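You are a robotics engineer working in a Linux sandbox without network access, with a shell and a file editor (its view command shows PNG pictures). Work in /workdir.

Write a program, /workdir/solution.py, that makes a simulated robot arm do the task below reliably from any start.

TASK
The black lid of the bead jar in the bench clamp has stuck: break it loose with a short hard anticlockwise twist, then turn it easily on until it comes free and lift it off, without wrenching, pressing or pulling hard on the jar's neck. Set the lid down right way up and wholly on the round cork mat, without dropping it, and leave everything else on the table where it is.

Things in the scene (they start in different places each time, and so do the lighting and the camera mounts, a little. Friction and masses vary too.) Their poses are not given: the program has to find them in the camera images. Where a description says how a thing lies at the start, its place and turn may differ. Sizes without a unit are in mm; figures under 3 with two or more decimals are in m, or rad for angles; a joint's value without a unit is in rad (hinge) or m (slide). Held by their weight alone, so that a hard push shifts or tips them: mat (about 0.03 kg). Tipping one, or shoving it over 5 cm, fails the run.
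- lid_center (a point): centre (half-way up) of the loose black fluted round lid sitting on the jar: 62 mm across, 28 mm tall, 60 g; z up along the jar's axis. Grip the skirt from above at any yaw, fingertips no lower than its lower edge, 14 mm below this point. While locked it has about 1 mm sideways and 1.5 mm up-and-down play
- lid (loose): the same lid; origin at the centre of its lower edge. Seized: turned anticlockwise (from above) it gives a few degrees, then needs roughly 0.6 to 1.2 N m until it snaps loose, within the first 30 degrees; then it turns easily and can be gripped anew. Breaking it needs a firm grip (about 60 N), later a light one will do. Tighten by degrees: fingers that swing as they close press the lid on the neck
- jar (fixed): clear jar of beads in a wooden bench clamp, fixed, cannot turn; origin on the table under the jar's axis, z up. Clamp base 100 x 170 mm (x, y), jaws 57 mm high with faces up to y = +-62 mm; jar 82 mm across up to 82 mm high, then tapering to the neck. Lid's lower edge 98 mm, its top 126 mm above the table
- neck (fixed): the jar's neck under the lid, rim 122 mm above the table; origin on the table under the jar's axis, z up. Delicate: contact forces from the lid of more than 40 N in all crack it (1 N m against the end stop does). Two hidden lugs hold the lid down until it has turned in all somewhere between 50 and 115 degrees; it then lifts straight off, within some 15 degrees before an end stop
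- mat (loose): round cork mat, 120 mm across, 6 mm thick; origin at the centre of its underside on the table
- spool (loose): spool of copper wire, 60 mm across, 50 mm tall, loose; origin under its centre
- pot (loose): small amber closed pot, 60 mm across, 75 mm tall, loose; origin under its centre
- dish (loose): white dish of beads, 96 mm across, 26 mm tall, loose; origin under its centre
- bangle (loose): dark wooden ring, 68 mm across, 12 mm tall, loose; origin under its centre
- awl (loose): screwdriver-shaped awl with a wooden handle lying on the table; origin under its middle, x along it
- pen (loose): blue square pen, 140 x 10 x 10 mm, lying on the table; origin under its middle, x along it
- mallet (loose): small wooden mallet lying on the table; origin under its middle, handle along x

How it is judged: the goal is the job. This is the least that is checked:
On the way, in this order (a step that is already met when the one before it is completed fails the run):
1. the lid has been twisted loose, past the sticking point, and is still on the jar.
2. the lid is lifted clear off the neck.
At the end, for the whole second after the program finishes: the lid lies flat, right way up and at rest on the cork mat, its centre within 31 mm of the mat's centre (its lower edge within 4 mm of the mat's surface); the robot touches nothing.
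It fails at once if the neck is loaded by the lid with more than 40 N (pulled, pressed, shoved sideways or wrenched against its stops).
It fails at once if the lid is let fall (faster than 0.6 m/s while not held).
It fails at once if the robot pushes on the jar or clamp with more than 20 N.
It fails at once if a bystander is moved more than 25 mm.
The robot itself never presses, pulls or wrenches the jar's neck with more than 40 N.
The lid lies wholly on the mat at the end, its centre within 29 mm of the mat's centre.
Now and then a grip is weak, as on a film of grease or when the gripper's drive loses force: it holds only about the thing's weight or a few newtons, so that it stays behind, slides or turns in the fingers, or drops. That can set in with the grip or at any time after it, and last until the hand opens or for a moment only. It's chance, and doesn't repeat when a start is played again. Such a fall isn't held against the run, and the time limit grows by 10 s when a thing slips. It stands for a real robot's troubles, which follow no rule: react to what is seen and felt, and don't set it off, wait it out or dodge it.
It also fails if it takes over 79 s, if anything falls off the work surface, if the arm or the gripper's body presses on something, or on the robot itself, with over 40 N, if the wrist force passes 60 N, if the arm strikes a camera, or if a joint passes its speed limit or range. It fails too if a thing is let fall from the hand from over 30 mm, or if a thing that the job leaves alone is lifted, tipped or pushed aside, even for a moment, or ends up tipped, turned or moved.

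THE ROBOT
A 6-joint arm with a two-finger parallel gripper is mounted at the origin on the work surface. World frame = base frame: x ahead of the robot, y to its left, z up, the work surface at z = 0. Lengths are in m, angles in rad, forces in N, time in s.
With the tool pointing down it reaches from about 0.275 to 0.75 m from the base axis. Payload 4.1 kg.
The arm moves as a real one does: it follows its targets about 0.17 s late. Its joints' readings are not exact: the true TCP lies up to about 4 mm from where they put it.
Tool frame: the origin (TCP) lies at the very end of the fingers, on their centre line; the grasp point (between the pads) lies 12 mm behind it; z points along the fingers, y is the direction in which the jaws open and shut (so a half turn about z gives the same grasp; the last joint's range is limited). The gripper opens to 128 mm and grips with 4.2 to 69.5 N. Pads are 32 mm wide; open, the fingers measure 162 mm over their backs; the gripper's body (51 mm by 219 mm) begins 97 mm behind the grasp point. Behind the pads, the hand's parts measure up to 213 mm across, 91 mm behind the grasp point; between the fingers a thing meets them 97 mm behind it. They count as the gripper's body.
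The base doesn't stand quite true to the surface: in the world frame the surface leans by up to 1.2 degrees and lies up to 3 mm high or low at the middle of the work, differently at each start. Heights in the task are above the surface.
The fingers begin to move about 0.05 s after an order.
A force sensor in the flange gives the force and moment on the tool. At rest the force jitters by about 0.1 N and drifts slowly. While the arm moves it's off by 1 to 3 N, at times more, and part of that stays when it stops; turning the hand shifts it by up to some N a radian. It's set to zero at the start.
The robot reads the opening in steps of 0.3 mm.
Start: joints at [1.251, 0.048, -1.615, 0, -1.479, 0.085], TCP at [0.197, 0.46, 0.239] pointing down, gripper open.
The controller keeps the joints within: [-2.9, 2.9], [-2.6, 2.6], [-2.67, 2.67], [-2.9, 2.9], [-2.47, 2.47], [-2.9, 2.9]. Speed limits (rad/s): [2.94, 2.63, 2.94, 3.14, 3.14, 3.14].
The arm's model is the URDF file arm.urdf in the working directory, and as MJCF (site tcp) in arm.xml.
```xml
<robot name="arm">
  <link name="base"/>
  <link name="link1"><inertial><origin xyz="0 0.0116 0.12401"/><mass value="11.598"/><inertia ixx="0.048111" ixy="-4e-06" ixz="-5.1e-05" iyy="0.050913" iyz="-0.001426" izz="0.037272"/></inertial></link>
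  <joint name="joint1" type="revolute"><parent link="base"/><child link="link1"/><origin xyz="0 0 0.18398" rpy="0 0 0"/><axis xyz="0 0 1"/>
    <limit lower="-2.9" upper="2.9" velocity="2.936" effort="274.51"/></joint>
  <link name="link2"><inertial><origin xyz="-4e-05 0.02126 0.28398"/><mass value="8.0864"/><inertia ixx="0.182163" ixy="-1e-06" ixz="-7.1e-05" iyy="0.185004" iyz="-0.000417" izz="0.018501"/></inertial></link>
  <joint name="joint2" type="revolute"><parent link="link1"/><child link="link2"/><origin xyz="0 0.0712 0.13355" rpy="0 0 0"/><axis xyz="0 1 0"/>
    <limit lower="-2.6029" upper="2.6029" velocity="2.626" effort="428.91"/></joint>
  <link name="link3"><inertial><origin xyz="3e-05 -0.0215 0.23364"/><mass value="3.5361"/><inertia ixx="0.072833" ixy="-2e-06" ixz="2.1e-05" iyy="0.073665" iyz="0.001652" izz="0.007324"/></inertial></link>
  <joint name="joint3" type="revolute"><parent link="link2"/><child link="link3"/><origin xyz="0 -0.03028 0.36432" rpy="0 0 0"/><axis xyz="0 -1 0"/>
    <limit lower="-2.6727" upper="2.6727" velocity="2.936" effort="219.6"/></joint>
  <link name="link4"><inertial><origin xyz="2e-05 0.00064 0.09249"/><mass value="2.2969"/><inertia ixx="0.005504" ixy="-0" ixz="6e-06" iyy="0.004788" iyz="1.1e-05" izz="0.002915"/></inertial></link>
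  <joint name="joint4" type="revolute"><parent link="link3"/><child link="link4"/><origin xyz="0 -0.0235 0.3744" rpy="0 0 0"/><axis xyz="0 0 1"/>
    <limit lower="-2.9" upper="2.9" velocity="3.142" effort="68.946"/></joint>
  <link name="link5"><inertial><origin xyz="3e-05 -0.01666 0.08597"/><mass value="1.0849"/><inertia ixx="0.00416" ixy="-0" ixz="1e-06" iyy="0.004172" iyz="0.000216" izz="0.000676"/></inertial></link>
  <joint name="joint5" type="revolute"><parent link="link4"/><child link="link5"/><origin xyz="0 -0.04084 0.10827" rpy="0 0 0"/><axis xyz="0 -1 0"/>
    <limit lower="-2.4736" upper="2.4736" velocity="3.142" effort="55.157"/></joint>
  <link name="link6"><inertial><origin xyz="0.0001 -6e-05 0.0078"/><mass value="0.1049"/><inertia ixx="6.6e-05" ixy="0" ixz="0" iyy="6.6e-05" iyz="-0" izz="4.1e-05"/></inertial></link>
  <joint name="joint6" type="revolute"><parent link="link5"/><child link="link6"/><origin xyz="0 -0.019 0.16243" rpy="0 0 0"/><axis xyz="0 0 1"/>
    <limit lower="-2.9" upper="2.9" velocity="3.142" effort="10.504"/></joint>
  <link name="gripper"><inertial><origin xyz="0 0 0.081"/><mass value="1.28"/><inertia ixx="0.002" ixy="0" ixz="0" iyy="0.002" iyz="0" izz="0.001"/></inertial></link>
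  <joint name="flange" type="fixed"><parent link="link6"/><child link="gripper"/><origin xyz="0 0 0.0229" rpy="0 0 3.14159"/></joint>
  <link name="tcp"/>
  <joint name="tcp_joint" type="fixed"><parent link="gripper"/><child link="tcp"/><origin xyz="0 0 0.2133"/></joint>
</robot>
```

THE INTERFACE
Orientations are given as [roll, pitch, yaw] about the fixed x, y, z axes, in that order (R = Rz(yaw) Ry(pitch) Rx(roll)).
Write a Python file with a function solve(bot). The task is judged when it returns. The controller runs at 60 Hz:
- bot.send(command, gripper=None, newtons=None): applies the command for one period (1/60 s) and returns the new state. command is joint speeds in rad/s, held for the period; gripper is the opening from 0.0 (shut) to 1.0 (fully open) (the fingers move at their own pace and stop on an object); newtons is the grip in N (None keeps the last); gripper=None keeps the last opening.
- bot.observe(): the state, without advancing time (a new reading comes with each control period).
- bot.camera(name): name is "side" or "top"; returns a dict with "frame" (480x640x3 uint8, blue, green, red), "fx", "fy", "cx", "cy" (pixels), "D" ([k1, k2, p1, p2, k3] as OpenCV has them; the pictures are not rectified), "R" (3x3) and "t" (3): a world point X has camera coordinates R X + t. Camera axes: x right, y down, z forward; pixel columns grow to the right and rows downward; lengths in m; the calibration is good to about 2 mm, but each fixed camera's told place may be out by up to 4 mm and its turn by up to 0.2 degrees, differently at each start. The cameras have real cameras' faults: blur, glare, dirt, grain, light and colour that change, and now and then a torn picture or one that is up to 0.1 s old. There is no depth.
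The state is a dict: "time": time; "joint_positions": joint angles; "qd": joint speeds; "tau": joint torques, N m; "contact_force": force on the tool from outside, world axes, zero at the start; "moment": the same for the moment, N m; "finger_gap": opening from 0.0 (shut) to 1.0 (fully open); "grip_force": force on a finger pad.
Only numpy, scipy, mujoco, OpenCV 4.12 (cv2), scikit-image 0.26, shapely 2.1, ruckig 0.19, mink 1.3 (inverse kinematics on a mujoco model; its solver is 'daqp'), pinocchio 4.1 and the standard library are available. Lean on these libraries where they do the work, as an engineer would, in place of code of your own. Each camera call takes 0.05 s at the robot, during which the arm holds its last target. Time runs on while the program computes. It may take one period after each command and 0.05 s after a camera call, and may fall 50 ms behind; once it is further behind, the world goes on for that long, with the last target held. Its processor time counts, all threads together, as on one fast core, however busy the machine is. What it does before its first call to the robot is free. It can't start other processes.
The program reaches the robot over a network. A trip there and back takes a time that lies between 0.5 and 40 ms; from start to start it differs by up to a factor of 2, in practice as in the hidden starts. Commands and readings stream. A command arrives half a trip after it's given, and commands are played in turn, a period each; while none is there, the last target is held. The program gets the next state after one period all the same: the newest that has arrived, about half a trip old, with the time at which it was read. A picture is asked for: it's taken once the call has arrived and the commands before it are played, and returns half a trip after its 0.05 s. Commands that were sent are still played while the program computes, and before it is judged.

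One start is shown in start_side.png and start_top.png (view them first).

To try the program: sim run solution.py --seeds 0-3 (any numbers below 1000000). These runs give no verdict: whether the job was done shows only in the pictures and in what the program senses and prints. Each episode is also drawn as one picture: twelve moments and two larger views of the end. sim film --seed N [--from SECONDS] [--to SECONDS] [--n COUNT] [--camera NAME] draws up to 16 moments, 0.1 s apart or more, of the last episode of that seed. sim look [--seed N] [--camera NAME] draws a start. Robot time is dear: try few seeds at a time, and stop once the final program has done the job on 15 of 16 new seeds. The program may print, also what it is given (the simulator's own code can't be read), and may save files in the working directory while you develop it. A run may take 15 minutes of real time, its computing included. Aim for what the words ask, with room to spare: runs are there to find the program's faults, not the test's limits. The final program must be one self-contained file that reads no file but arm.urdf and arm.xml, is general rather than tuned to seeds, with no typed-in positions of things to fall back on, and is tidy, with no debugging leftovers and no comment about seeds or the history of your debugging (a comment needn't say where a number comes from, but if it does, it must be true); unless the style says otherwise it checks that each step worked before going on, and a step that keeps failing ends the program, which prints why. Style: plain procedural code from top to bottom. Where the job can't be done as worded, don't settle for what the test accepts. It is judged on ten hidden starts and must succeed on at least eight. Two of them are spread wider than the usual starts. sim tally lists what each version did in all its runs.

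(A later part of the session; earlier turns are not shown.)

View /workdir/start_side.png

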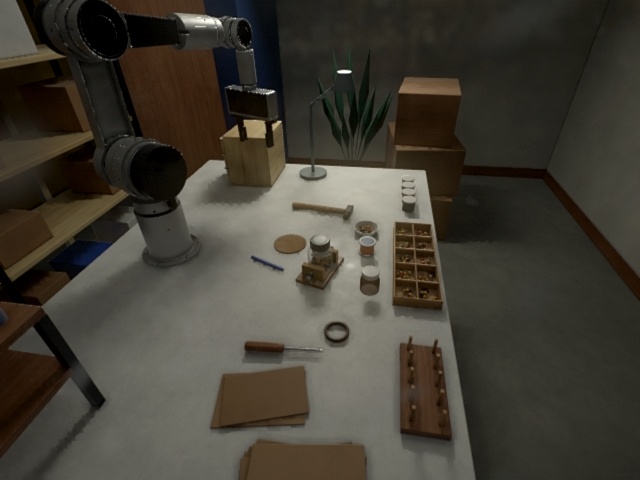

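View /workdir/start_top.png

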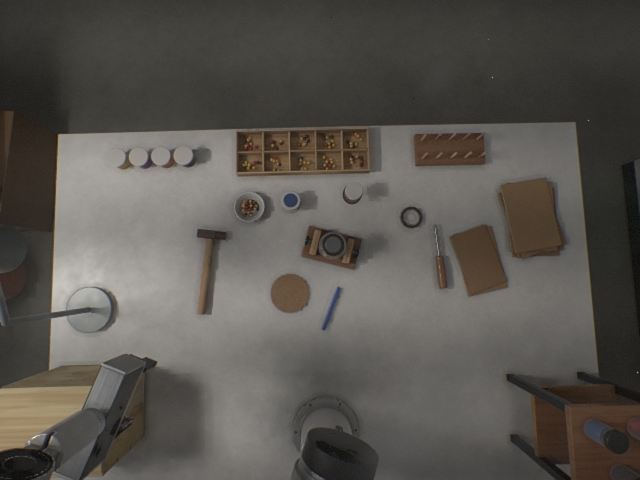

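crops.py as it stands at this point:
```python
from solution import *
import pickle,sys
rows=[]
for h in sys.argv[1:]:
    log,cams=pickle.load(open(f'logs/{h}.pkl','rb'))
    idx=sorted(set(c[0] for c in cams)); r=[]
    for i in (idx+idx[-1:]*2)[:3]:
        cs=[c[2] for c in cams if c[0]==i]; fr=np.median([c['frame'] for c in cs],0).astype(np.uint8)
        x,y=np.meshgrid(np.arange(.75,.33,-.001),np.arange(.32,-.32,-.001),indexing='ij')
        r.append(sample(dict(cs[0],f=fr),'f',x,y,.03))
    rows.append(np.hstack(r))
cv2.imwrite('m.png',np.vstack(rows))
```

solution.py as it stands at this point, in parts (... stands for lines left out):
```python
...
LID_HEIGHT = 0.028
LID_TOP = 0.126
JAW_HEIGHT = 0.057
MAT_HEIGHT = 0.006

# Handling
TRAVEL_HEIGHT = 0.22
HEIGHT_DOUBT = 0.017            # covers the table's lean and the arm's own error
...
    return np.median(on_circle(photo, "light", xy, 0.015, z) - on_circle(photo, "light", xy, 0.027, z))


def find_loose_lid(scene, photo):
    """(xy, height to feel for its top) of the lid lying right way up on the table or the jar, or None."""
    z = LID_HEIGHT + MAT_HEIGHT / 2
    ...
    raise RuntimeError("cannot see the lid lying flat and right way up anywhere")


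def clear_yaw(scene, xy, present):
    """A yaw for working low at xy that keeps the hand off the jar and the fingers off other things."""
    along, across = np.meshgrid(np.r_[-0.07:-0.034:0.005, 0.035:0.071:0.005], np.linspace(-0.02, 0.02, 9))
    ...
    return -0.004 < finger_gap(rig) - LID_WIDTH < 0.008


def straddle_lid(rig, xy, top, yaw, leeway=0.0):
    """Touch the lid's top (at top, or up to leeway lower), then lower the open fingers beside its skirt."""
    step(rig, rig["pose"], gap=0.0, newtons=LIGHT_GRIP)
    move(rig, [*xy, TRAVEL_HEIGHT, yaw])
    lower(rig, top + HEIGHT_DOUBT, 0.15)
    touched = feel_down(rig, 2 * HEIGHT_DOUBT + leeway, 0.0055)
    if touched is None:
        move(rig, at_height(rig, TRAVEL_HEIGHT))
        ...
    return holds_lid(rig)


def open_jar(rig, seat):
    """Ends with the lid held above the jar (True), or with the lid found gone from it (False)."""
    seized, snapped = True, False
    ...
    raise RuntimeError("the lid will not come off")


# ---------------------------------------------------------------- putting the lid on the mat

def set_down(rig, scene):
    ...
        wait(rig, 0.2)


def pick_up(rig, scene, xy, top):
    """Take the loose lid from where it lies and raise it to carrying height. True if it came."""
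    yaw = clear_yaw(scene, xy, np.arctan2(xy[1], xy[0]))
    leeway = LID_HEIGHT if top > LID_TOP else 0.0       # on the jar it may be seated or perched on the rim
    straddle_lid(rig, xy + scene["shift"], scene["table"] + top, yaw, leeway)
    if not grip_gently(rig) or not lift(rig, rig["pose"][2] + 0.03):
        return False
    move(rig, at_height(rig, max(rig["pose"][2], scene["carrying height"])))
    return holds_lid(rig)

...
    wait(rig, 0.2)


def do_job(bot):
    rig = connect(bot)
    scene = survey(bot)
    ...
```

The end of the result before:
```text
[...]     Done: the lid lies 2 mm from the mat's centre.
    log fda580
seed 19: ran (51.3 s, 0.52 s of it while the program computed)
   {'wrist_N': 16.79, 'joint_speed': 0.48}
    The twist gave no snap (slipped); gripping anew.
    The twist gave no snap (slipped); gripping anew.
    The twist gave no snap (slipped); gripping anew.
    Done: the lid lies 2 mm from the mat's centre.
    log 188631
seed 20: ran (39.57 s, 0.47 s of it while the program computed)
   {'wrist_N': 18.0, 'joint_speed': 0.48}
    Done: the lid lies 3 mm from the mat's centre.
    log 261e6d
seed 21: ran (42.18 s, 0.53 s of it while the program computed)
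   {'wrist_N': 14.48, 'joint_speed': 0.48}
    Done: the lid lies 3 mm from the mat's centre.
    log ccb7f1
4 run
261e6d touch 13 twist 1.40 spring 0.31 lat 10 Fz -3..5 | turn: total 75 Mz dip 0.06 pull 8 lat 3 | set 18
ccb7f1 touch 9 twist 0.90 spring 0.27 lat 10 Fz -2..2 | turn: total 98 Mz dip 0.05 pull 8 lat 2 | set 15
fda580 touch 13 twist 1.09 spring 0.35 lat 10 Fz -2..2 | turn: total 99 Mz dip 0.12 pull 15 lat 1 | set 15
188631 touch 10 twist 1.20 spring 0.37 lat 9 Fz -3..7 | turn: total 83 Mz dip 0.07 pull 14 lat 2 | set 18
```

```bash
cd /workdir; python crops.py 930a46 ad4181; python plot.py 930a46 24 62 m2.png;  python plot.py 188631 12 40 m3.png
```

View /workdir/m.png

View /workdir/m2.png

View /workdir/m3.png

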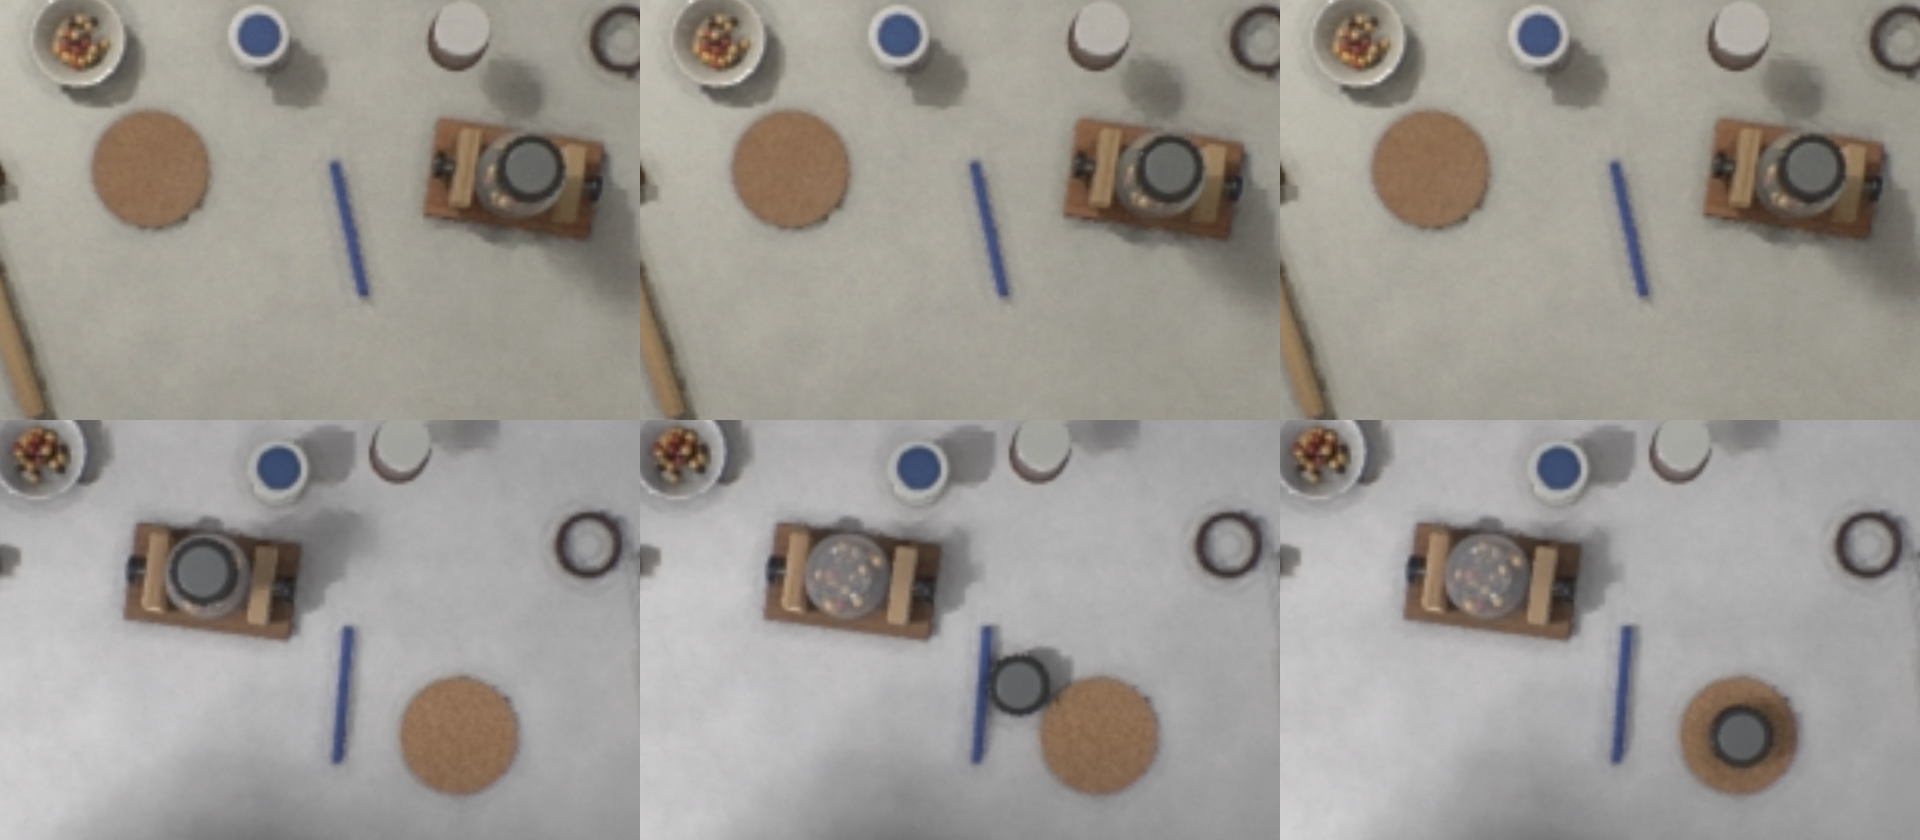

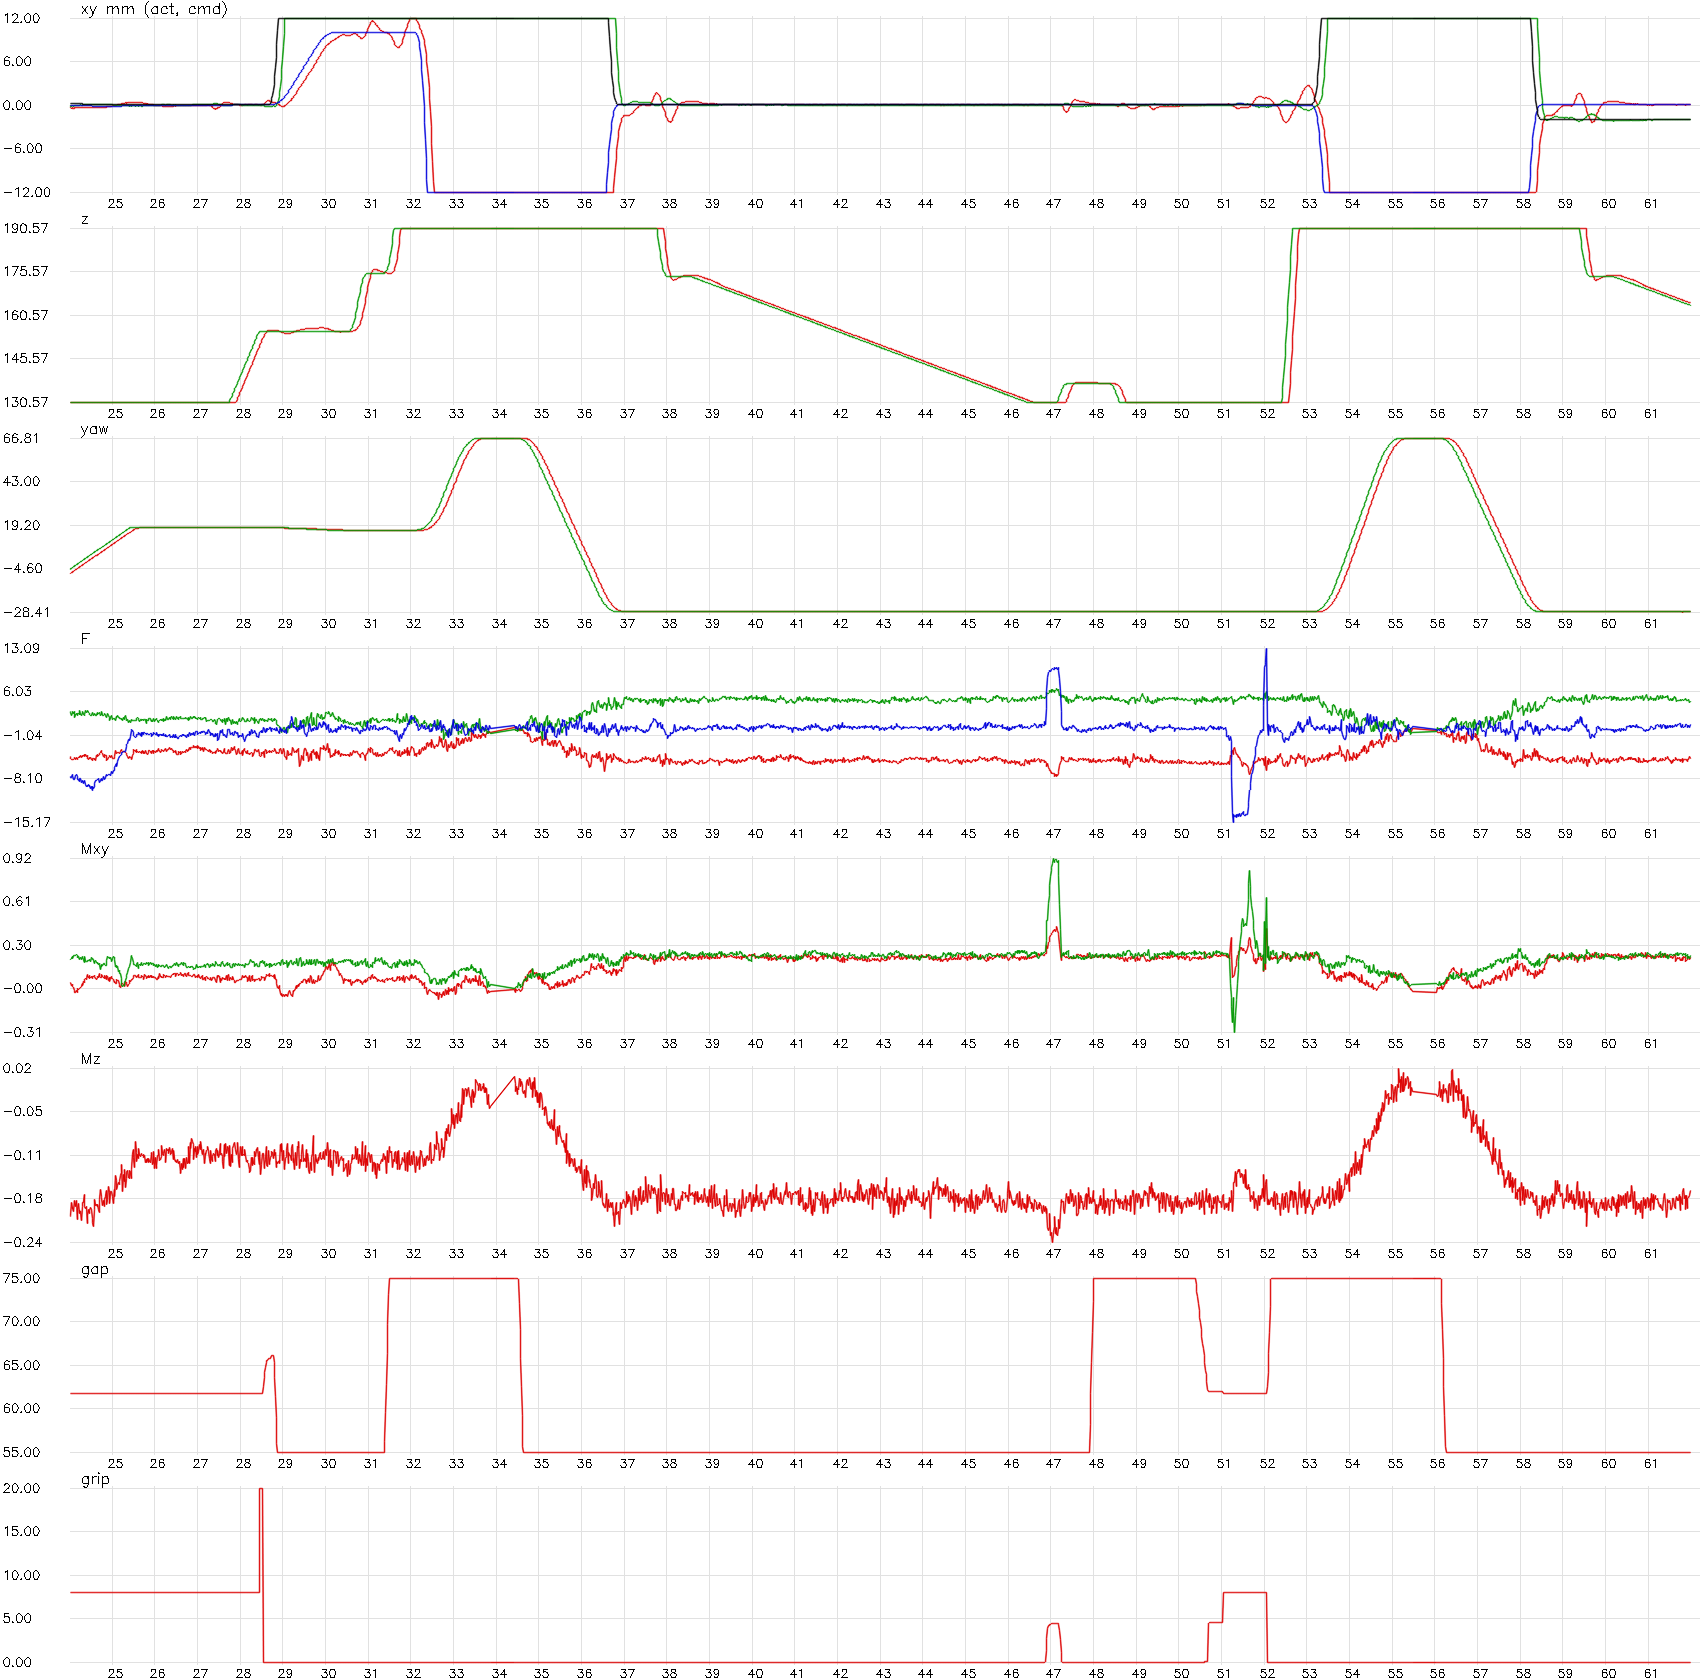

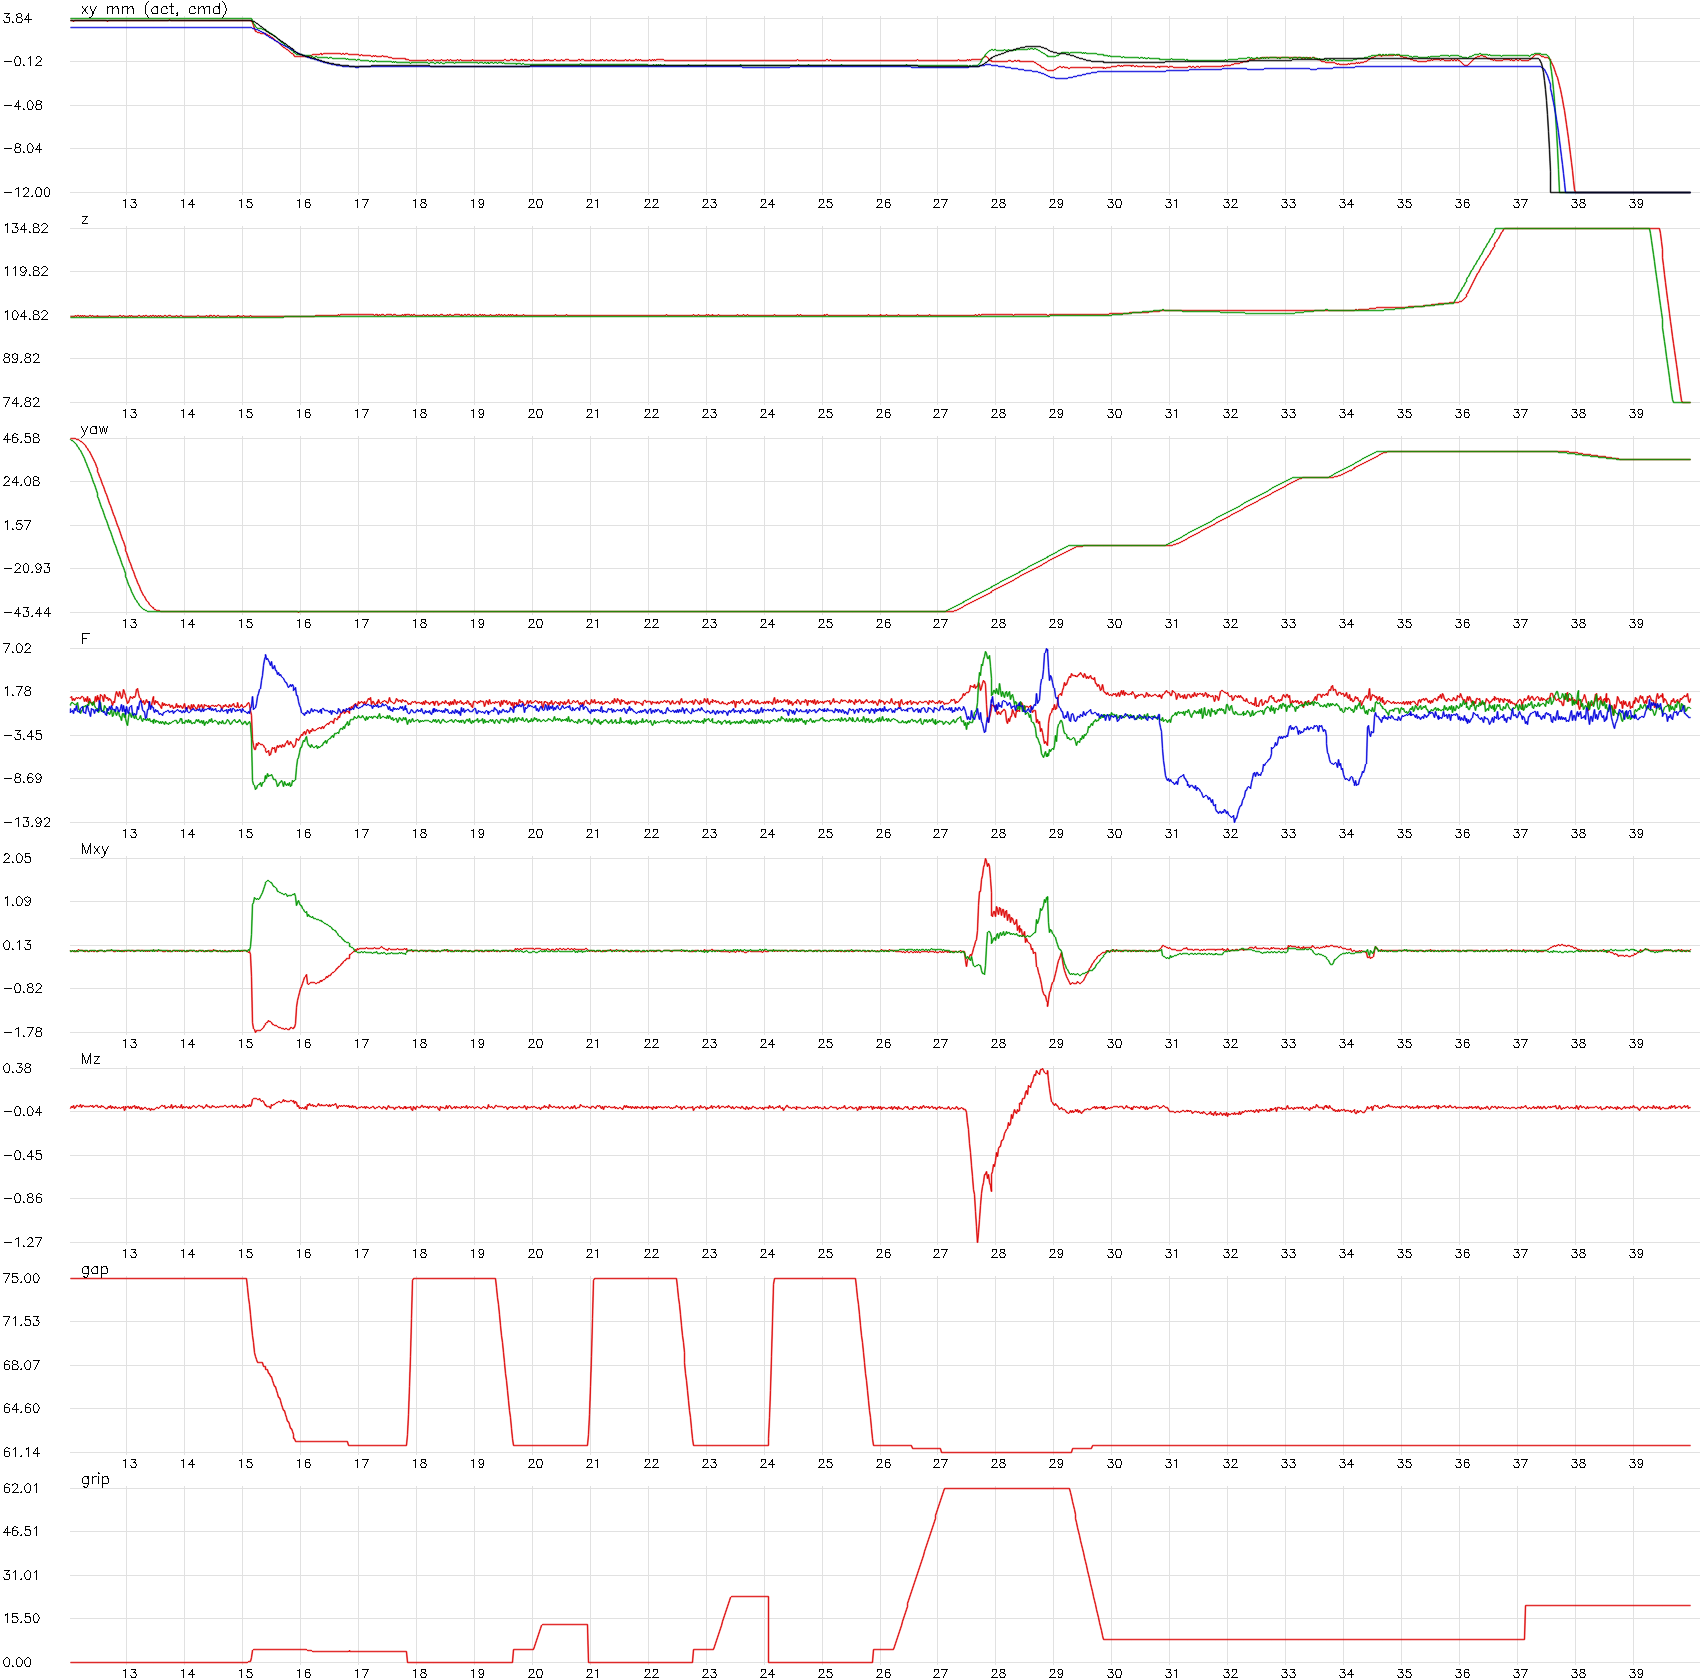

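```bash
cd /workdir; python - <<'E'
s=open('solution.py').read()
def rep(a,b):
    global s
    assert s.count(a)==1,a
    s=s.replace(a,b)
a=s.index('def find_loose_lid'); b=s.index('def clear_yaw')
s=s[:a]+'''def find_lid_on_table(scene, photo):
    """Centre of the lid lying right way up on the table or the mat, or None."""
    scored = [(match ** 2 * darkening(scene, photo, xy, LYING_TOP), xy)
              for xy, match in find_rings(photo, LYING_TOP) if rim_contrast(photo, xy, LYING_TOP) > 0.08]
    score, xy = max(scored, key=lambda pair: pair[0], default=(0, None))
    return xy if score > 0.06 else None


def lid_is_on_jar(scene, photo):
    at_start = rim_contrast(scene["photo"], scene["jar"], LID_TOP)
    return any(np.linalg.norm(xy - scene["jar"]) < 0.015 and match > 0.55
               and rim_contrast(photo, xy, LID_TOP) > 0.6 * at_start for xy, match in find_rings(photo, LID_TOP))


def look_again(bot, scene):
    """The lid's centre once it has left the hand, or None if it is on the jar. Also updates the mat."""
    for _ in range(4):
        photo = photograph(bot)
        lid, mat = find_lid_on_table(scene, photo), find_mat(photo)
        if mat is not None and np.linalg.norm(mat - scene["mat"]) < 0.05:
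            scene["mat"] = mat
        if lid is not None or lid_is_on_jar(scene, photo):
            return lid
    raise RuntimeError("cannot see the lid lying flat and right way up anywhere")


'''+s[b:]
rep("MAT_HEIGHT = 0.006\n","MAT_HEIGHT = 0.006\nLYING_TOP = LID_HEIGHT + MAT_HEIGHT / 2     # the lid's top, lying on the table or on the mat\n")
rep("2 * HEIGHT_DOUBT + leeway","2 * HEIGHT_DOUBT")
rep('''def straddle_lid(rig, xy, top, yaw, leeway=0.0):
    """Touch the lid's top (at top, or up to leeway lower), then lower the open fingers beside its skirt."""''','''def straddle_lid(rig, xy, top, yaw):
    """Feel for the lid's top with shut fingers, then lower them open beside its skirt."""''')
a=s.index('def open_jar'); b=s.index('# ---------------------------------------------------------------- putting')
s=s[:a]+'''def open_jar(rig, scene):
    """From the seat, ends with the lid held above the jar (True) or found gone from it (False)."""
    seat, seized = scene["seat"], not scene["snapped"]
    for attempt in range(8):
        if attempt:
            return_to_seat(rig, seat)
        if not grip_gently(rig):
            if finger_gap(rig) < LID_WIDTH:
                return False
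            continue
        seat[:2] = rig["pose"][:2]
        if seized:
            twist = twist_loose(rig)
            seized, scene["snapped"] = twist == "slipped", twist == "snapped"
            if twist != "snapped":
                print(f"The twist gave no snap ({twist}); gripping anew.")
                continue
        turn = turn_until_free(rig, seat)
        if turn == "free" and lift(rig, seat[2] + LIFT):
            return True
        print(f"The lid stayed on the jar (turn: {turn}); gripping anew.")
        # A hard twist would crack the neck at the end stop, so it is only for a lid that never snapped.
        seized = turn == "blocked" and not scene["snapped"]
    wait(rig, 0.5, gap=OPEN_GAP)
    move(rig, at_height(rig, TRAVEL_HEIGHT))
    raise RuntimeError("the lid will not come off")


def reopen_jar(rig, scene):
    """A lid that fell back on the neck may be under its lugs again."""
    seat = scene["seat"]
    move(rig, [seat[0], seat[1], TRAVEL_HEIGHT, seat[3]])
    move(rig, seat + UP * (LIFT + 0.01))
    return_to_seat(rig, seat)
    return open_jar(rig, scene)


'''+s[b:]
a=s.index('def pick_up'); b=s.index('    if not grip_gently(rig) or not lift')
s=s[:a]+'''def pick_up(rig, scene, xy):
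    """Take the lid from the table and raise it to carrying height. True if it came."""
    yaw = clear_yaw(scene, xy, np.arctan2(xy[1], xy[0]))
    straddle_lid(rig, xy + scene["shift"], scene["table"] + LYING_TOP, yaw)
'''+s[b:]
rep('''max(rig["pose"][2], scene["carrying height"])))''','''scene["seat"][2] + LIFT))''')
a=s.index('def do_job'); b=s.index('def solve')
s=s[:a]+'''# ---------------------------------------------------------------- the job

def do_job(bot):
    rig = connect(bot)
    scene = survey(bot)
    scene["seat"], scene["snapped"] = find_seat(rig, scene["jar"]), False
    scene["table"] = scene["seat"][2] + GRIP_DEPTH - LID_TOP
    in_hand = open_jar(rig, scene)
    scene["shift"] = scene["seat"][:2] - scene["jar"]   # from where things are seen to where they are felt
    for retries_left in (3, 2, 1, 0):
        if in_hand:
            set_down(rig, scene)
        stand_clear(rig)
        lid = look_again(bot, scene)
        off_centre = np.inf if lid is None else np.linalg.norm(lid - scene["mat"])
        if off_centre < 0.02:
            print(f"Done: the lid lies {off_centre * 1000:.0f} mm from the mat's centre.")
            return
        if retries_left:
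            print("The lid is", "on the jar;" if lid is None else "not well on the mat;", "fetching it again.")
            in_hand = reopen_jar(rig, scene) if lid is None else pick_up(rig, scene, lid)
    raise RuntimeError("the lid keeps ending up off the mat")


'''+s[b:]
open('solution.py','w').write(s)
E
for p in "16 3" "22 150"; do set -- $p; (cat solution.py; echo "DROP_AT=$2"; cat inj.py wrap.py) > drop_test.py; sim run drop_test.py --seeds $1; done; cat solution.py
```

```text
seed 16: ran (37.53 s, 1.46 s of it while the program computed)
  peaks (forces smoothed over 0.04 s; joint_speed as a share of its limit): {'wrist_N': 13.22, 'joint_speed': 0.48}
  printed:
    INJECTED DROP
    The lid slipped from the fingers.
    Stopped: cannot see the lid lying flat and right way up anywhere
    log 930a46
seed 16 drawn, picture: /workdir/pics/film_36_16.png
1 run
seed 22: ran (34.81 s, 0.47 s of it while the program computed)
  peaks (forces smoothed over 0.04 s; joint_speed as a share of its limit): {'wrist_N': 12.3, 'joint_speed': 0.48}
  printed:
    INJECTED DROP
    The lid slipped from the fingers.
    Done: the lid lies 6 mm from the mat's centre.
    log 43ff14
seed 22 drawn, picture: /workdir/pics/film_37_22.png
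1 run
"""Break the bead jar's stuck lid loose, turn it free and set it on the cork mat.

The top camera gives the jar and the mat to about a centimetre; the lid's height and axis are
then found by touch. Whenever the lid is held on the jar, the hand yields to the forces it feels.
A pose is [x, y, z, yaw] of the TCP with the tool pointing down. Units: m, rad, N, s.
"""
import cv2
import mink
import mujoco
import numpy as np
import ruckig
from skimage.feature import peak_local_max

# Robot
DT = 1 / 60
FULL_OPENING = 0.128
SENSOR_LEVER = 0.22             # from the force sensor down to the pads
BODY_HALF_LENGTH = 0.11
UP = np.array([0.0, 0.0, 1.0, 0.0])
ANTICLOCKWISE = np.array([0.0, 0.0, 0.0, 1.0])

# Things
LID_WIDTH = 0.062
LID_HEIGHT = 0.028
LID_TOP = 0.126
JAW_HEIGHT = 0.057
MAT_HEIGHT = 0.006
LYING_TOP = LID_HEIGHT + MAT_HEIGHT / 2     # the lid's top, lying on the table or on the mat

# Handling
TRAVEL_HEIGHT = 0.22
HEIGHT_DOUBT = 0.017            # covers the table's lean and the arm's own error
GRIP_DEPTH = 0.022              # fingertips below the lid's top
OPEN_GAP = 0.098
RELEASE_GAP = 0.082
SQUEEZE_GAP = 0.040
FEELING_GRIP, LIGHT_GRIP, CARRYING_GRIP, FIRM_GRIP = 4.5, 8.0, 20.0, 62.0
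YIELD_RATE = np.array([0.0005, 0.0005, 0.00012])    # m/s for each N felt
TWIST_ANGLE = np.radians(34)
TURN_LIMIT = np.radians(140)
TURN_SPEED = 0.28
PULL = 5.5                      # keeps the lid against its lugs while it is turned
FREE_RISE = 0.005               # well beyond the locked lid's play
LIFT = 0.048

# Vision
PIXEL = 0.002
GRID_X, GRID_Y = np.meshgrid(np.arange(0.16, 0.84, PIXEL), np.arange(-0.54, 0.54, PIXEL), indexing="ij")
SPOKES = np.linspace(0, 2 * np.pi, 24, endpoint=False)
COS, SIN = np.cos(SPOKES)[:, None], np.sin(SPOKES)[:, None]


# ---------------------------------------------------------------- seeing

def photograph(bot):
    """Calibration, log brightness and log red/blue ratio of the median of several top views."""
    shots = [bot.camera("top") for _ in range(5)]
    log = np.log(np.median([shot["frame"] for shot in shots], axis=0).astype(np.float32) + 8)
    warmth = cv2.GaussianBlur(log[..., 2] - log[..., 0], (0, 0), 0.8)
    return dict(shots[0], light=log.mean(axis=2), warmth=warmth)


def sample(photo, channel, x, y, z):
    """The channel's values at the world points given by 2-D arrays x, y and one height z."""
    points = np.stack([x, y, np.full_like(x, z)], axis=-1).reshape(-1, 3)
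    matrix = np.array([[photo["fx"], 0, photo["cx"]], [0, photo["fy"], photo["cy"]], [0, 0, 1]])
    turn = cv2.Rodrigues(np.array(photo["R"]))[0]
    pixels = cv2.projectPoints(points, turn, np.array(photo["t"]), matrix, np.array(photo["D"]))[0]
    return cv2.remap(photo[channel], np.float32(pixels).reshape(*x.shape, 2), None,
                     cv2.INTER_LINEAR, borderMode=cv2.BORDER_REPLICATE)


def on_circle(photo, channel, xy, radius, z):
    return sample(photo, channel, xy[0] + radius * COS, xy[1] + radius * SIN, z).ravel()


def find_rings(photo, z):
    """(xy, match) of everything that looks like the lid's top, a disc in a dark rim, at height z."""
    offsets = np.arange(-17, 18) * PIXEL
    radius = np.hypot(*np.meshgrid(offsets, offsets))
    template = np.float32(np.interp(radius, [0.020, 0.025, 0.029, 0.034], [1, 0, 0, 1]))
    plan = sample(photo, "light", GRID_X, GRID_Y, z)
    match = cv2.matchTemplate(plan, template, cv2.TM_CCOEFF_NORMED, mask=np.float32(radius < 0.033))
    match = np.pad(np.nan_to_num(match, posinf=0, neginf=0), 17)
    peaks = peak_local_max(match, min_distance=10, threshold_abs=0.4, num_peaks=20)
    return [(np.array([GRID_X[i, j], GRID_Y[i, j]]), match[i, j]) for i, j in peaks]


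def jaw_contrast(photo, xy):
    """How clearly a grey centre lies between two wooden jaws."""
    along = np.linspace(-0.025, 0.025, 9)
    jaws = sample(photo, "warmth", xy[0] + 0.054 * COS - along * SIN, xy[1] + 0.054 * SIN + along * COS,
                  JAW_HEIGHT).mean(axis=1)
    return jaws.reshape(2, -1).min(axis=0).max() - on_circle(photo, "warmth", xy, 0.01, LID_TOP).mean()


def find_jar(photo):
    scored = [(match ** 2 * min(jaw_contrast(photo, xy), 0.2), xy) for xy, match in find_rings(photo, LID_TOP)]
    score, xy = max(scored, key=lambda pair: pair[0], default=(0, None))
    return xy if score > 0.025 else None


def find_mat(photo):
    """Centre of the disc that is warmer in colour than its surroundings nearly all the way round."""
    plan = sample(photo, "warmth", GRID_X, GRID_Y, MAT_HEIGHT)

    def shifted(radius, angle):
        shift = np.float32([[1, 0, -radius * np.sin(angle) / PIXEL], [0, 1, -radius * np.cos(angle) / PIXEL]])
        return cv2.warpAffine(plan, shift, plan.shape[::-1], borderMode=cv2.BORDER_REPLICATE)

    contrasts = [shifted(0.053, angle) - shifted(0.067, angle) for angle in SPOKES]
    score = cv2.GaussianBlur(np.sort(contrasts, axis=0)[3:12].mean(axis=0), (0, 0), 1.0)
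    best = np.unravel_index(score.argmax(), score.shape)
    return np.array([GRID_X[best], GRID_Y[best]]) if score[best] > 0.08 else None


def survey(bot):
    for _ in range(4):
        photo = photograph(bot)
        jar, mat = find_jar(photo), find_mat(photo)
        if jar is not None and mat is not None:
            return {"photo": photo, "jar": jar, "mat": mat}
    raise RuntimeError("cannot see the " + ("jar" if jar is None else "mat"))


def darkening(scene, photo, xy, z):
    """How much darker a lid-sized rim at xy has become since the start, overall light aside."""
    change = on_circle(scene["photo"], "light", xy, 0.027, z) - on_circle(photo, "light", xy, 0.027, z)
    return np.median(change) - np.median(scene["photo"]["light"] - photo["light"])


def rim_contrast(photo, xy, z):
    return np.median(on_circle(photo, "light", xy, 0.015, z) - on_circle(photo, "light", xy, 0.027, z))


def find_lid_on_table(scene, photo):
    """Centre of the lid lying right way up on the table or the mat, or None."""
    scored = [(match ** 2 * darkening(scene, photo, xy, LYING_TOP), xy)
              for xy, match in find_rings(photo, LYING_TOP) if rim_contrast(photo, xy, LYING_TOP) > 0.08]
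    score, xy = max(scored, key=lambda pair: pair[0], default=(0, None))
    return xy if score > 0.06 else None


def lid_is_on_jar(scene, photo):
    at_start = rim_contrast(scene["photo"], scene["jar"], LID_TOP)
    return any(np.linalg.norm(xy - scene["jar"]) < 0.015 and match > 0.55
               and rim_contrast(photo, xy, LID_TOP) > 0.6 * at_start for xy, match in find_rings(photo, LID_TOP))


def look_again(bot, scene):
    """The lid's centre once it has left the hand, or None if it is on the jar. Also updates the mat."""
    for _ in range(4):
        photo = photograph(bot)
        lid, mat = find_lid_on_table(scene, photo), find_mat(photo)
        if mat is not None and np.linalg.norm(mat - scene["mat"]) < 0.05:
            scene["mat"] = mat
        if lid is not None or lid_is_on_jar(scene, photo):
            return lid
    raise RuntimeError("cannot see the lid lying flat and right way up anywhere")


def clear_yaw(scene, xy, present):
    """A yaw for working low at xy that keeps the hand off the jar and the fingers off other things."""
    along, across = np.meshgrid(np.r_[-0.07:-0.034:0.005, 0.035:0.071:0.005], np.linspace(-0.02, 0.02, 9))
    surface = np.median(on_circle(scene["photo"], "light", xy, 0.05, 0.02))
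    to_jar = scene["jar"] - xy

    def cost(yaw):
        jaws = np.array([np.sin(yaw), -np.cos(yaw)])
        under_fingers = sample(scene["photo"], "light", xy[0] + along * jaws[0] - across * jaws[1],
                               xy[1] + along * jaws[1] + across * jaws[0], 0.02)
        room = np.linalg.norm(to_jar - jaws * np.clip(to_jar @ jaws, -BODY_HALF_LENGTH, BODY_HALF_LENGTH))
        return np.abs(under_fingers - surface).mean() + 30 * max(0, 0.12 - room) + 0.03 * abs(yaw - present)

    return min(np.arctan2(xy[1], xy[0]) + np.linspace(-2.0, 2.0, 25), key=cost)


# ---------------------------------------------------------------- moving and feeling

def pose_of(configuration):
    frame = configuration.get_transform_frame_to_world("tcp", "site")
    return np.append(frame.translation(), frame.rotation().compute_yaw_radians())


def connect(bot):
    model = mujoco.MjModel.from_xml_path("arm.xml")
    rig = {"bot": bot, "target": mink.Configuration(model), "measured": mink.Configuration(model),
           "task": mink.FrameTask("tcp", "site", position_cost=1.0, orientation_cost=1.0),
           "state": bot.observe(), "smooth": np.zeros(4),
           "zero": np.zeros(4), "zero yaw": 0.0, "drift per radian": np.zeros(4)}
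    rig["target"].update(np.array(rig["state"]["joint_positions"]))
    rig["pose"] = pose_of(rig["target"])
    rig["home"] = rig["pose"].copy()
    return rig


def step(rig, pose, gap=None, newtons=None):
    """Command the pose for one control period and take the new readings."""
    rig["pose"] = np.array(pose)
    down = mink.SO3.from_rpy_radians(np.pi, 0, pose[3])
    rig["task"].set_target(mink.SE3.from_rotation_and_translation(down, rig["pose"][:3]))
    speeds = mink.solve_ik(rig["target"], [rig["task"]], DT, "daqp", damping=1e-9)
    speeds /= max(1, np.abs(speeds).max() / 2.0)
    rig["target"].integrate_inplace(speeds, DT)
    state = rig["bot"].send(speeds, gripper=None if gap is None else gap / FULL_OPENING, newtons=newtons)
    rig["state"] = state
    # Sideways forces are taken from the moments, which shift far less when the hand turns.
    moment = state["moment"]
    reading = [-moment[1] / SENSOR_LEVER, moment[0] / SENSOR_LEVER, state["contact_force"][2], moment[2]]
    rig["smooth"] += 0.5 * (reading - rig["smooth"])


def load(rig):
    """Force on the fingers along x, y, z and moment about z, since the last tare."""
    return rig["smooth"] - rig["zero"] - rig["drift per radian"] * (rig["pose"][3] - rig["zero yaw"])


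def finger_gap(rig):
    return rig["state"]["finger_gap"] * FULL_OPENING


def holds_lid(rig):
    return finger_gap(rig) > SQUEEZE_GAP + 0.005


def grip_is_weak(rig, newtons):
    return rig["state"]["grip_force"] < 0.6 * newtons


def measured_height(rig):
    rig["measured"].update(np.array(rig["state"]["joint_positions"]))
    return pose_of(rig["measured"])[2]


def wait(rig, seconds, gap=None, newtons=None):
    """Stand still; returns the readings taken meanwhile."""
    readings = []
    for _ in range(round(seconds / DT)):
        step(rig, rig["pose"], gap, newtons)
        readings.append(rig["smooth"].copy())
    return readings


def tare(rig):
    wait(rig, 0.3)
    rig["zero"], rig["zero yaw"] = np.mean(wait(rig, 0.2), axis=0), rig["pose"][3]


def at_height(rig, z):
    return np.array([rig["pose"][0], rig["pose"][1], z, rig["pose"][3]])


def move(rig, goal, speed=0.35, stop=None):
    """Go straight to the goal. Returns False if stop(rig) ended the move early."""
    request = ruckig.InputParameter(4)
    request.current_position, request.target_position = list(rig["pose"]), list(goal)
    request.max_velocity = [speed] * 3 + [1.5]
    request.max_acceleration = [0.8] * 3 + [4.0]
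    request.max_jerk = [5.0] * 3 + [25.0]
    request.synchronization = ruckig.Synchronization.Phase
    path = ruckig.Trajectory(4)
    ruckig.Ruckig(4).calculate(request, path)
    for t in np.arange(DT, path.duration + DT, DT):
        step(rig, path.at_time(min(t, path.duration))[0])
        if stop is not None and stop(rig):
            return False
    return True


def bumped(rig):
    return np.linalg.norm(load(rig)[:3]) > 8


def lower(rig, z, speed):
    """Go down through what should be free air; after a bump, back up and try once more slowly."""
    start = rig["pose"]
    for pace in (speed, 0.015):
        tare(rig)
        if move(rig, at_height(rig, z), pace, stop=bumped):
            return
        step(rig, at_height(rig, measured_height(rig)))
        move(rig, start)
    raise RuntimeError("something is in the way below the hand")


def feel_down(rig, reach, speed):
    """Creep down by at most reach. Returns the TCP's height at the first touch, or None."""
    tare(rig)
    floor = rig["pose"][2] - reach
    while rig["pose"][2] > floor:
        step(rig, rig["pose"] - UP * speed * DT)
        if load(rig)[2] > 2.5:
            wait(rig, 0.1)
            if load(rig)[2] > 4:
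                z = measured_height(rig)
                step(rig, at_height(rig, z))
                return z
    return None


def comply(rig, turn=0.0, pull=0.0, rise=None, gap=None, newtons=None):
    """One period of yielding to the load. Vertically: keep up the pull, or rise at a set speed."""
    velocity = np.clip(YIELD_RATE * (load(rig)[:3] + [0, 0, pull]), -0.008, 0.008)
    if rise is not None:
        velocity[2] = rise
    step(rig, rig["pose"] + np.append(velocity, turn) * DT, gap, newtons)


def change_grip(rig, old, new, seconds):
    for newtons in np.linspace(old, new, round(seconds / DT)):
        comply(rig, newtons=newtons)


def grip_gently(rig):
    """Close slowly, letting the lid push the hand to its middle. True if the lid is held."""
    tare(rig)
    gap, calm = finger_gap(rig), 0
    for _ in range(round(6 / DT)):
        gap = max(gap - 0.045 * DT, SQUEEZE_GAP)
        comply(rig, gap=gap, newtons=FEELING_GRIP)
        settled = gap < LID_WIDTH - 0.012 and np.linalg.norm(load(rig)[:3]) < 2
        calm = calm + 1 if settled else 0
        if calm > 10:
            break
    return -0.004 < finger_gap(rig) - LID_WIDTH < 0.008


def straddle_lid(rig, xy, top, yaw):
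    """Feel for the lid's top with shut fingers, then lower them open beside its skirt."""
    step(rig, rig["pose"], gap=0.0, newtons=LIGHT_GRIP)
    move(rig, [*xy, TRAVEL_HEIGHT, yaw])
    lower(rig, top + HEIGHT_DOUBT, 0.15)
    touched = feel_down(rig, 2 * HEIGHT_DOUBT, 0.0055)
    if touched is None:
        move(rig, at_height(rig, TRAVEL_HEIGHT))
        raise RuntimeError("the lid's top is not where it was seen; it may lie upside down")
    move(rig, at_height(rig, touched + 0.008))
    wait(rig, 0.15)
    wait(rig, 0.3, gap=OPEN_GAP)
    lower(rig, touched - GRIP_DEPTH, 0.04)


# ---------------------------------------------------------------- opening the jar

def find_seat(rig, jar):
    """The pose to twist from. This grip centres the hand one way; the next, across it, does the other."""
    straddle_lid(rig, jar, LID_TOP, np.arctan2(jar[1], jar[0]) + 0.5)
    for _ in range(3):
        if grip_gently(rig):
            break
        wait(rig, 0.4, gap=OPEN_GAP)
    else:
        raise RuntimeError("the fingers do not close on the lid")
    seat = rig["pose"] - ANTICLOCKWISE * np.pi / 2
    # The open-handed quarter turn shows how the moment readings drift with yaw.
    before = rig["zero"]
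    return_to_seat(rig, seat)
    tare(rig)
    rig["drift per radian"] = (before - rig["zero"]) / (np.pi / 2) * [1, 1, 0, 1]
    return seat


def return_to_seat(rig, seat):
    wait(rig, 0.4, gap=OPEN_GAP)
    move(rig, [seat[0], seat[1], rig["pose"][2], seat[3]])
    if rig["pose"][2] > seat[2] + 0.001:
        lower(rig, seat[2], 0.04)


def twist_loose(rig):
    """One short, firm twist. Returns "snapped", "slipped" (the lid never felt it) or "unclear"."""
    change_grip(rig, FEELING_GRIP, FIRM_GRIP, 0.9)
    if grip_is_weak(rig, FIRM_GRIP):
        return "slipped"
    end = rig["pose"][3] + TWIST_ANGLE
    resistance = spring = 0.0
    while rig["pose"][3] < end and np.linalg.norm(load(rig)[:3]) < 25 and resistance < 2.2:
        comply(rig, turn=TURN_SPEED)
        resistance = max(resistance, -load(rig)[3])
        if resistance > 0.3:
            spring = max(spring, load(rig)[3])      # past its sticking point the lid springs forwards
    change_grip(rig, FIRM_GRIP, LIGHT_GRIP, 0.6)
    return "snapped" if spring > 0.12 else "unclear" if resistance > 0.3 else "slipped"


def rises_freely(rig, seat):
    """Raise the lid slowly until the lugs hold it back (False) or it is past them (True)."""
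    start = rig["pose"][2]
    while rig["pose"][2] < seat[2] + FREE_RISE:
        if -load(rig)[2] > 0.62 * PULL:
            step(rig, at_height(rig, max(start, rig["pose"][2] - 0.0003)))  # the arm lags its target
            return False
        comply(rig, rise=0.002, newtons=LIGHT_GRIP)
    return True


def turn_until_free(rig, seat):
    """Turn under a light pull until the pull is gone. Returns "free", "blocked" or "slipped"."""
    while not rises_freely(rig, seat):
        slack = 0
        while slack < 4 and rig["pose"][2] < seat[2] + FREE_RISE:
            if rig["pose"][3] > seat[3] + TURN_LIMIT:
                return "slipped"
            if -load(rig)[3] > 0.18:
                for _ in range(round(0.3 / DT)):
                    comply(rig, turn=-0.55)
                return "free" if rises_freely(rig, seat) else "blocked"
            comply(rig, turn=TURN_SPEED, pull=PULL)
            rig["zero"][3] += 0.01 * load(rig)[3]       # slow changes are drift, not a stop
            slack = slack + 1 if -load(rig)[2] < 0.42 * PULL else 0
    return "slipped" if grip_is_weak(rig, LIGHT_GRIP) else "free"


def lift(rig, z):
    """Lift straight up to z, yielding sideways. True if the lid came; a lid that catches is put back."""
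    start = rig["pose"][2]
    while rig["pose"][2] < z:
        if -load(rig)[2] > 7:
            while rig["pose"][2] > start and load(rig)[2] < 2.5:
                comply(rig, rise=-0.008)
            return False
        comply(rig, rise=0.035, newtons=LIGHT_GRIP)
    wait(rig, 0.2, newtons=CARRYING_GRIP)
    return holds_lid(rig)


def open_jar(rig, scene):
    """From the seat, ends with the lid held above the jar (True) or found gone from it (False)."""
    seat, seized = scene["seat"], not scene["snapped"]
    for attempt in range(8):
        if attempt:
            return_to_seat(rig, seat)
        if not grip_gently(rig):
            if finger_gap(rig) < LID_WIDTH:
                return False
            continue
        seat[:2] = rig["pose"][:2]
        if seized:
            twist = twist_loose(rig)
            seized, scene["snapped"] = twist == "slipped", twist == "snapped"
            if twist != "snapped":
                print(f"The twist gave no snap ({twist}); gripping anew.")
                continue
        turn = turn_until_free(rig, seat)
        if turn == "free" and lift(rig, seat[2] + LIFT):
            return True
        print(f"The lid stayed on the jar (turn: {turn}); gripping anew.")
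        # A hard twist would crack the neck at the end stop, so it is only for a lid that never snapped.
        seized = turn == "blocked" and not scene["snapped"]
    wait(rig, 0.5, gap=OPEN_GAP)
    move(rig, at_height(rig, TRAVEL_HEIGHT))
    raise RuntimeError("the lid will not come off")


def reopen_jar(rig, scene):
    """A lid that fell back on the neck may be under its lugs again."""
    seat = scene["seat"]
    move(rig, [seat[0], seat[1], TRAVEL_HEIGHT, seat[3]])
    move(rig, seat + UP * (LIFT + 0.01))
    return_to_seat(rig, seat)
    return open_jar(rig, scene)


# ---------------------------------------------------------------- putting the lid on the mat

def set_down(rig, scene):
    """Carry the lid over the mat and let go once the mat bears it."""
    yaw = clear_yaw(scene, scene["mat"], rig["pose"][3])
    move(rig, [*(scene["mat"] + scene["shift"]), rig["pose"][2], yaw])
    rig["zero"] += load(rig)
    hover = scene["table"] + MAT_HEIGHT + LID_HEIGHT + 0.003
    move(rig, at_height(rig, hover), 0.15, stop=lambda rig: bumped(rig) or not holds_lid(rig))
    if bumped(rig):
        move(rig, at_height(rig, measured_height(rig) + 0.005))
    if holds_lid(rig) and feel_down(rig, rig["pose"][2] - scene["table"] + HEIGHT_DOUBT, 0.007) is None:
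        raise RuntimeError("felt no mat under the lid")
    wait(rig, 0.2)
    if holds_lid(rig):
        wait(rig, 0.5, gap=RELEASE_GAP)
    else:
        print("The lid slipped from the fingers.")
        move(rig, rig["pose"] + UP * 0.02)      # so that opening does not drag a lid lying below
        wait(rig, 0.2)


def pick_up(rig, scene, xy):
    """Take the lid from the table and raise it to carrying height. True if it came."""
    yaw = clear_yaw(scene, xy, np.arctan2(xy[1], xy[0]))
    straddle_lid(rig, xy + scene["shift"], scene["table"] + LYING_TOP, yaw)
    if not grip_gently(rig) or not lift(rig, rig["pose"][2] + 0.03):
        return False
    move(rig, at_height(rig, scene["seat"][2] + LIFT))
    return holds_lid(rig)


def stand_clear(rig):
    """Withdraw the empty hand from the camera's view of the table."""
    wait(rig, 0.1, gap=max(RELEASE_GAP, finger_gap(rig)))
    move(rig, at_height(rig, rig["home"][2]))
    move(rig, rig["home"], 0.45)
    wait(rig, 0.2)


# ---------------------------------------------------------------- the job

def do_job(bot):
    rig = connect(bot)
    scene = survey(bot)
    scene["seat"], scene["snapped"] = find_seat(rig, scene["jar"]), False
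    scene["table"] = scene["seat"][2] + GRIP_DEPTH - LID_TOP
    in_hand = open_jar(rig, scene)
    scene["shift"] = scene["seat"][:2] - scene["jar"]   # from where things are seen to where they are felt
    for retries_left in (3, 2, 1, 0):
        if in_hand:
            set_down(rig, scene)
        stand_clear(rig)
        lid = look_again(bot, scene)
        off_centre = np.inf if lid is None else np.linalg.norm(lid - scene["mat"])
        if off_centre < 0.02:
            print(f"Done: the lid lies {off_centre * 1000:.0f} mm from the mat's centre.")
            return
        if retries_left:
            print("The lid is", "on the jar;" if lid is None else "not well on the mat;", "fetching it again.")
            in_hand = reopen_jar(rig, scene) if lid is None else pick_up(rig, scene, lid)
    raise RuntimeError("the lid keeps ending up off the mat")


def solve(bot):
    try:
        do_job(bot)
    except RuntimeError as reason:
        print("Stopped:", reason)
```

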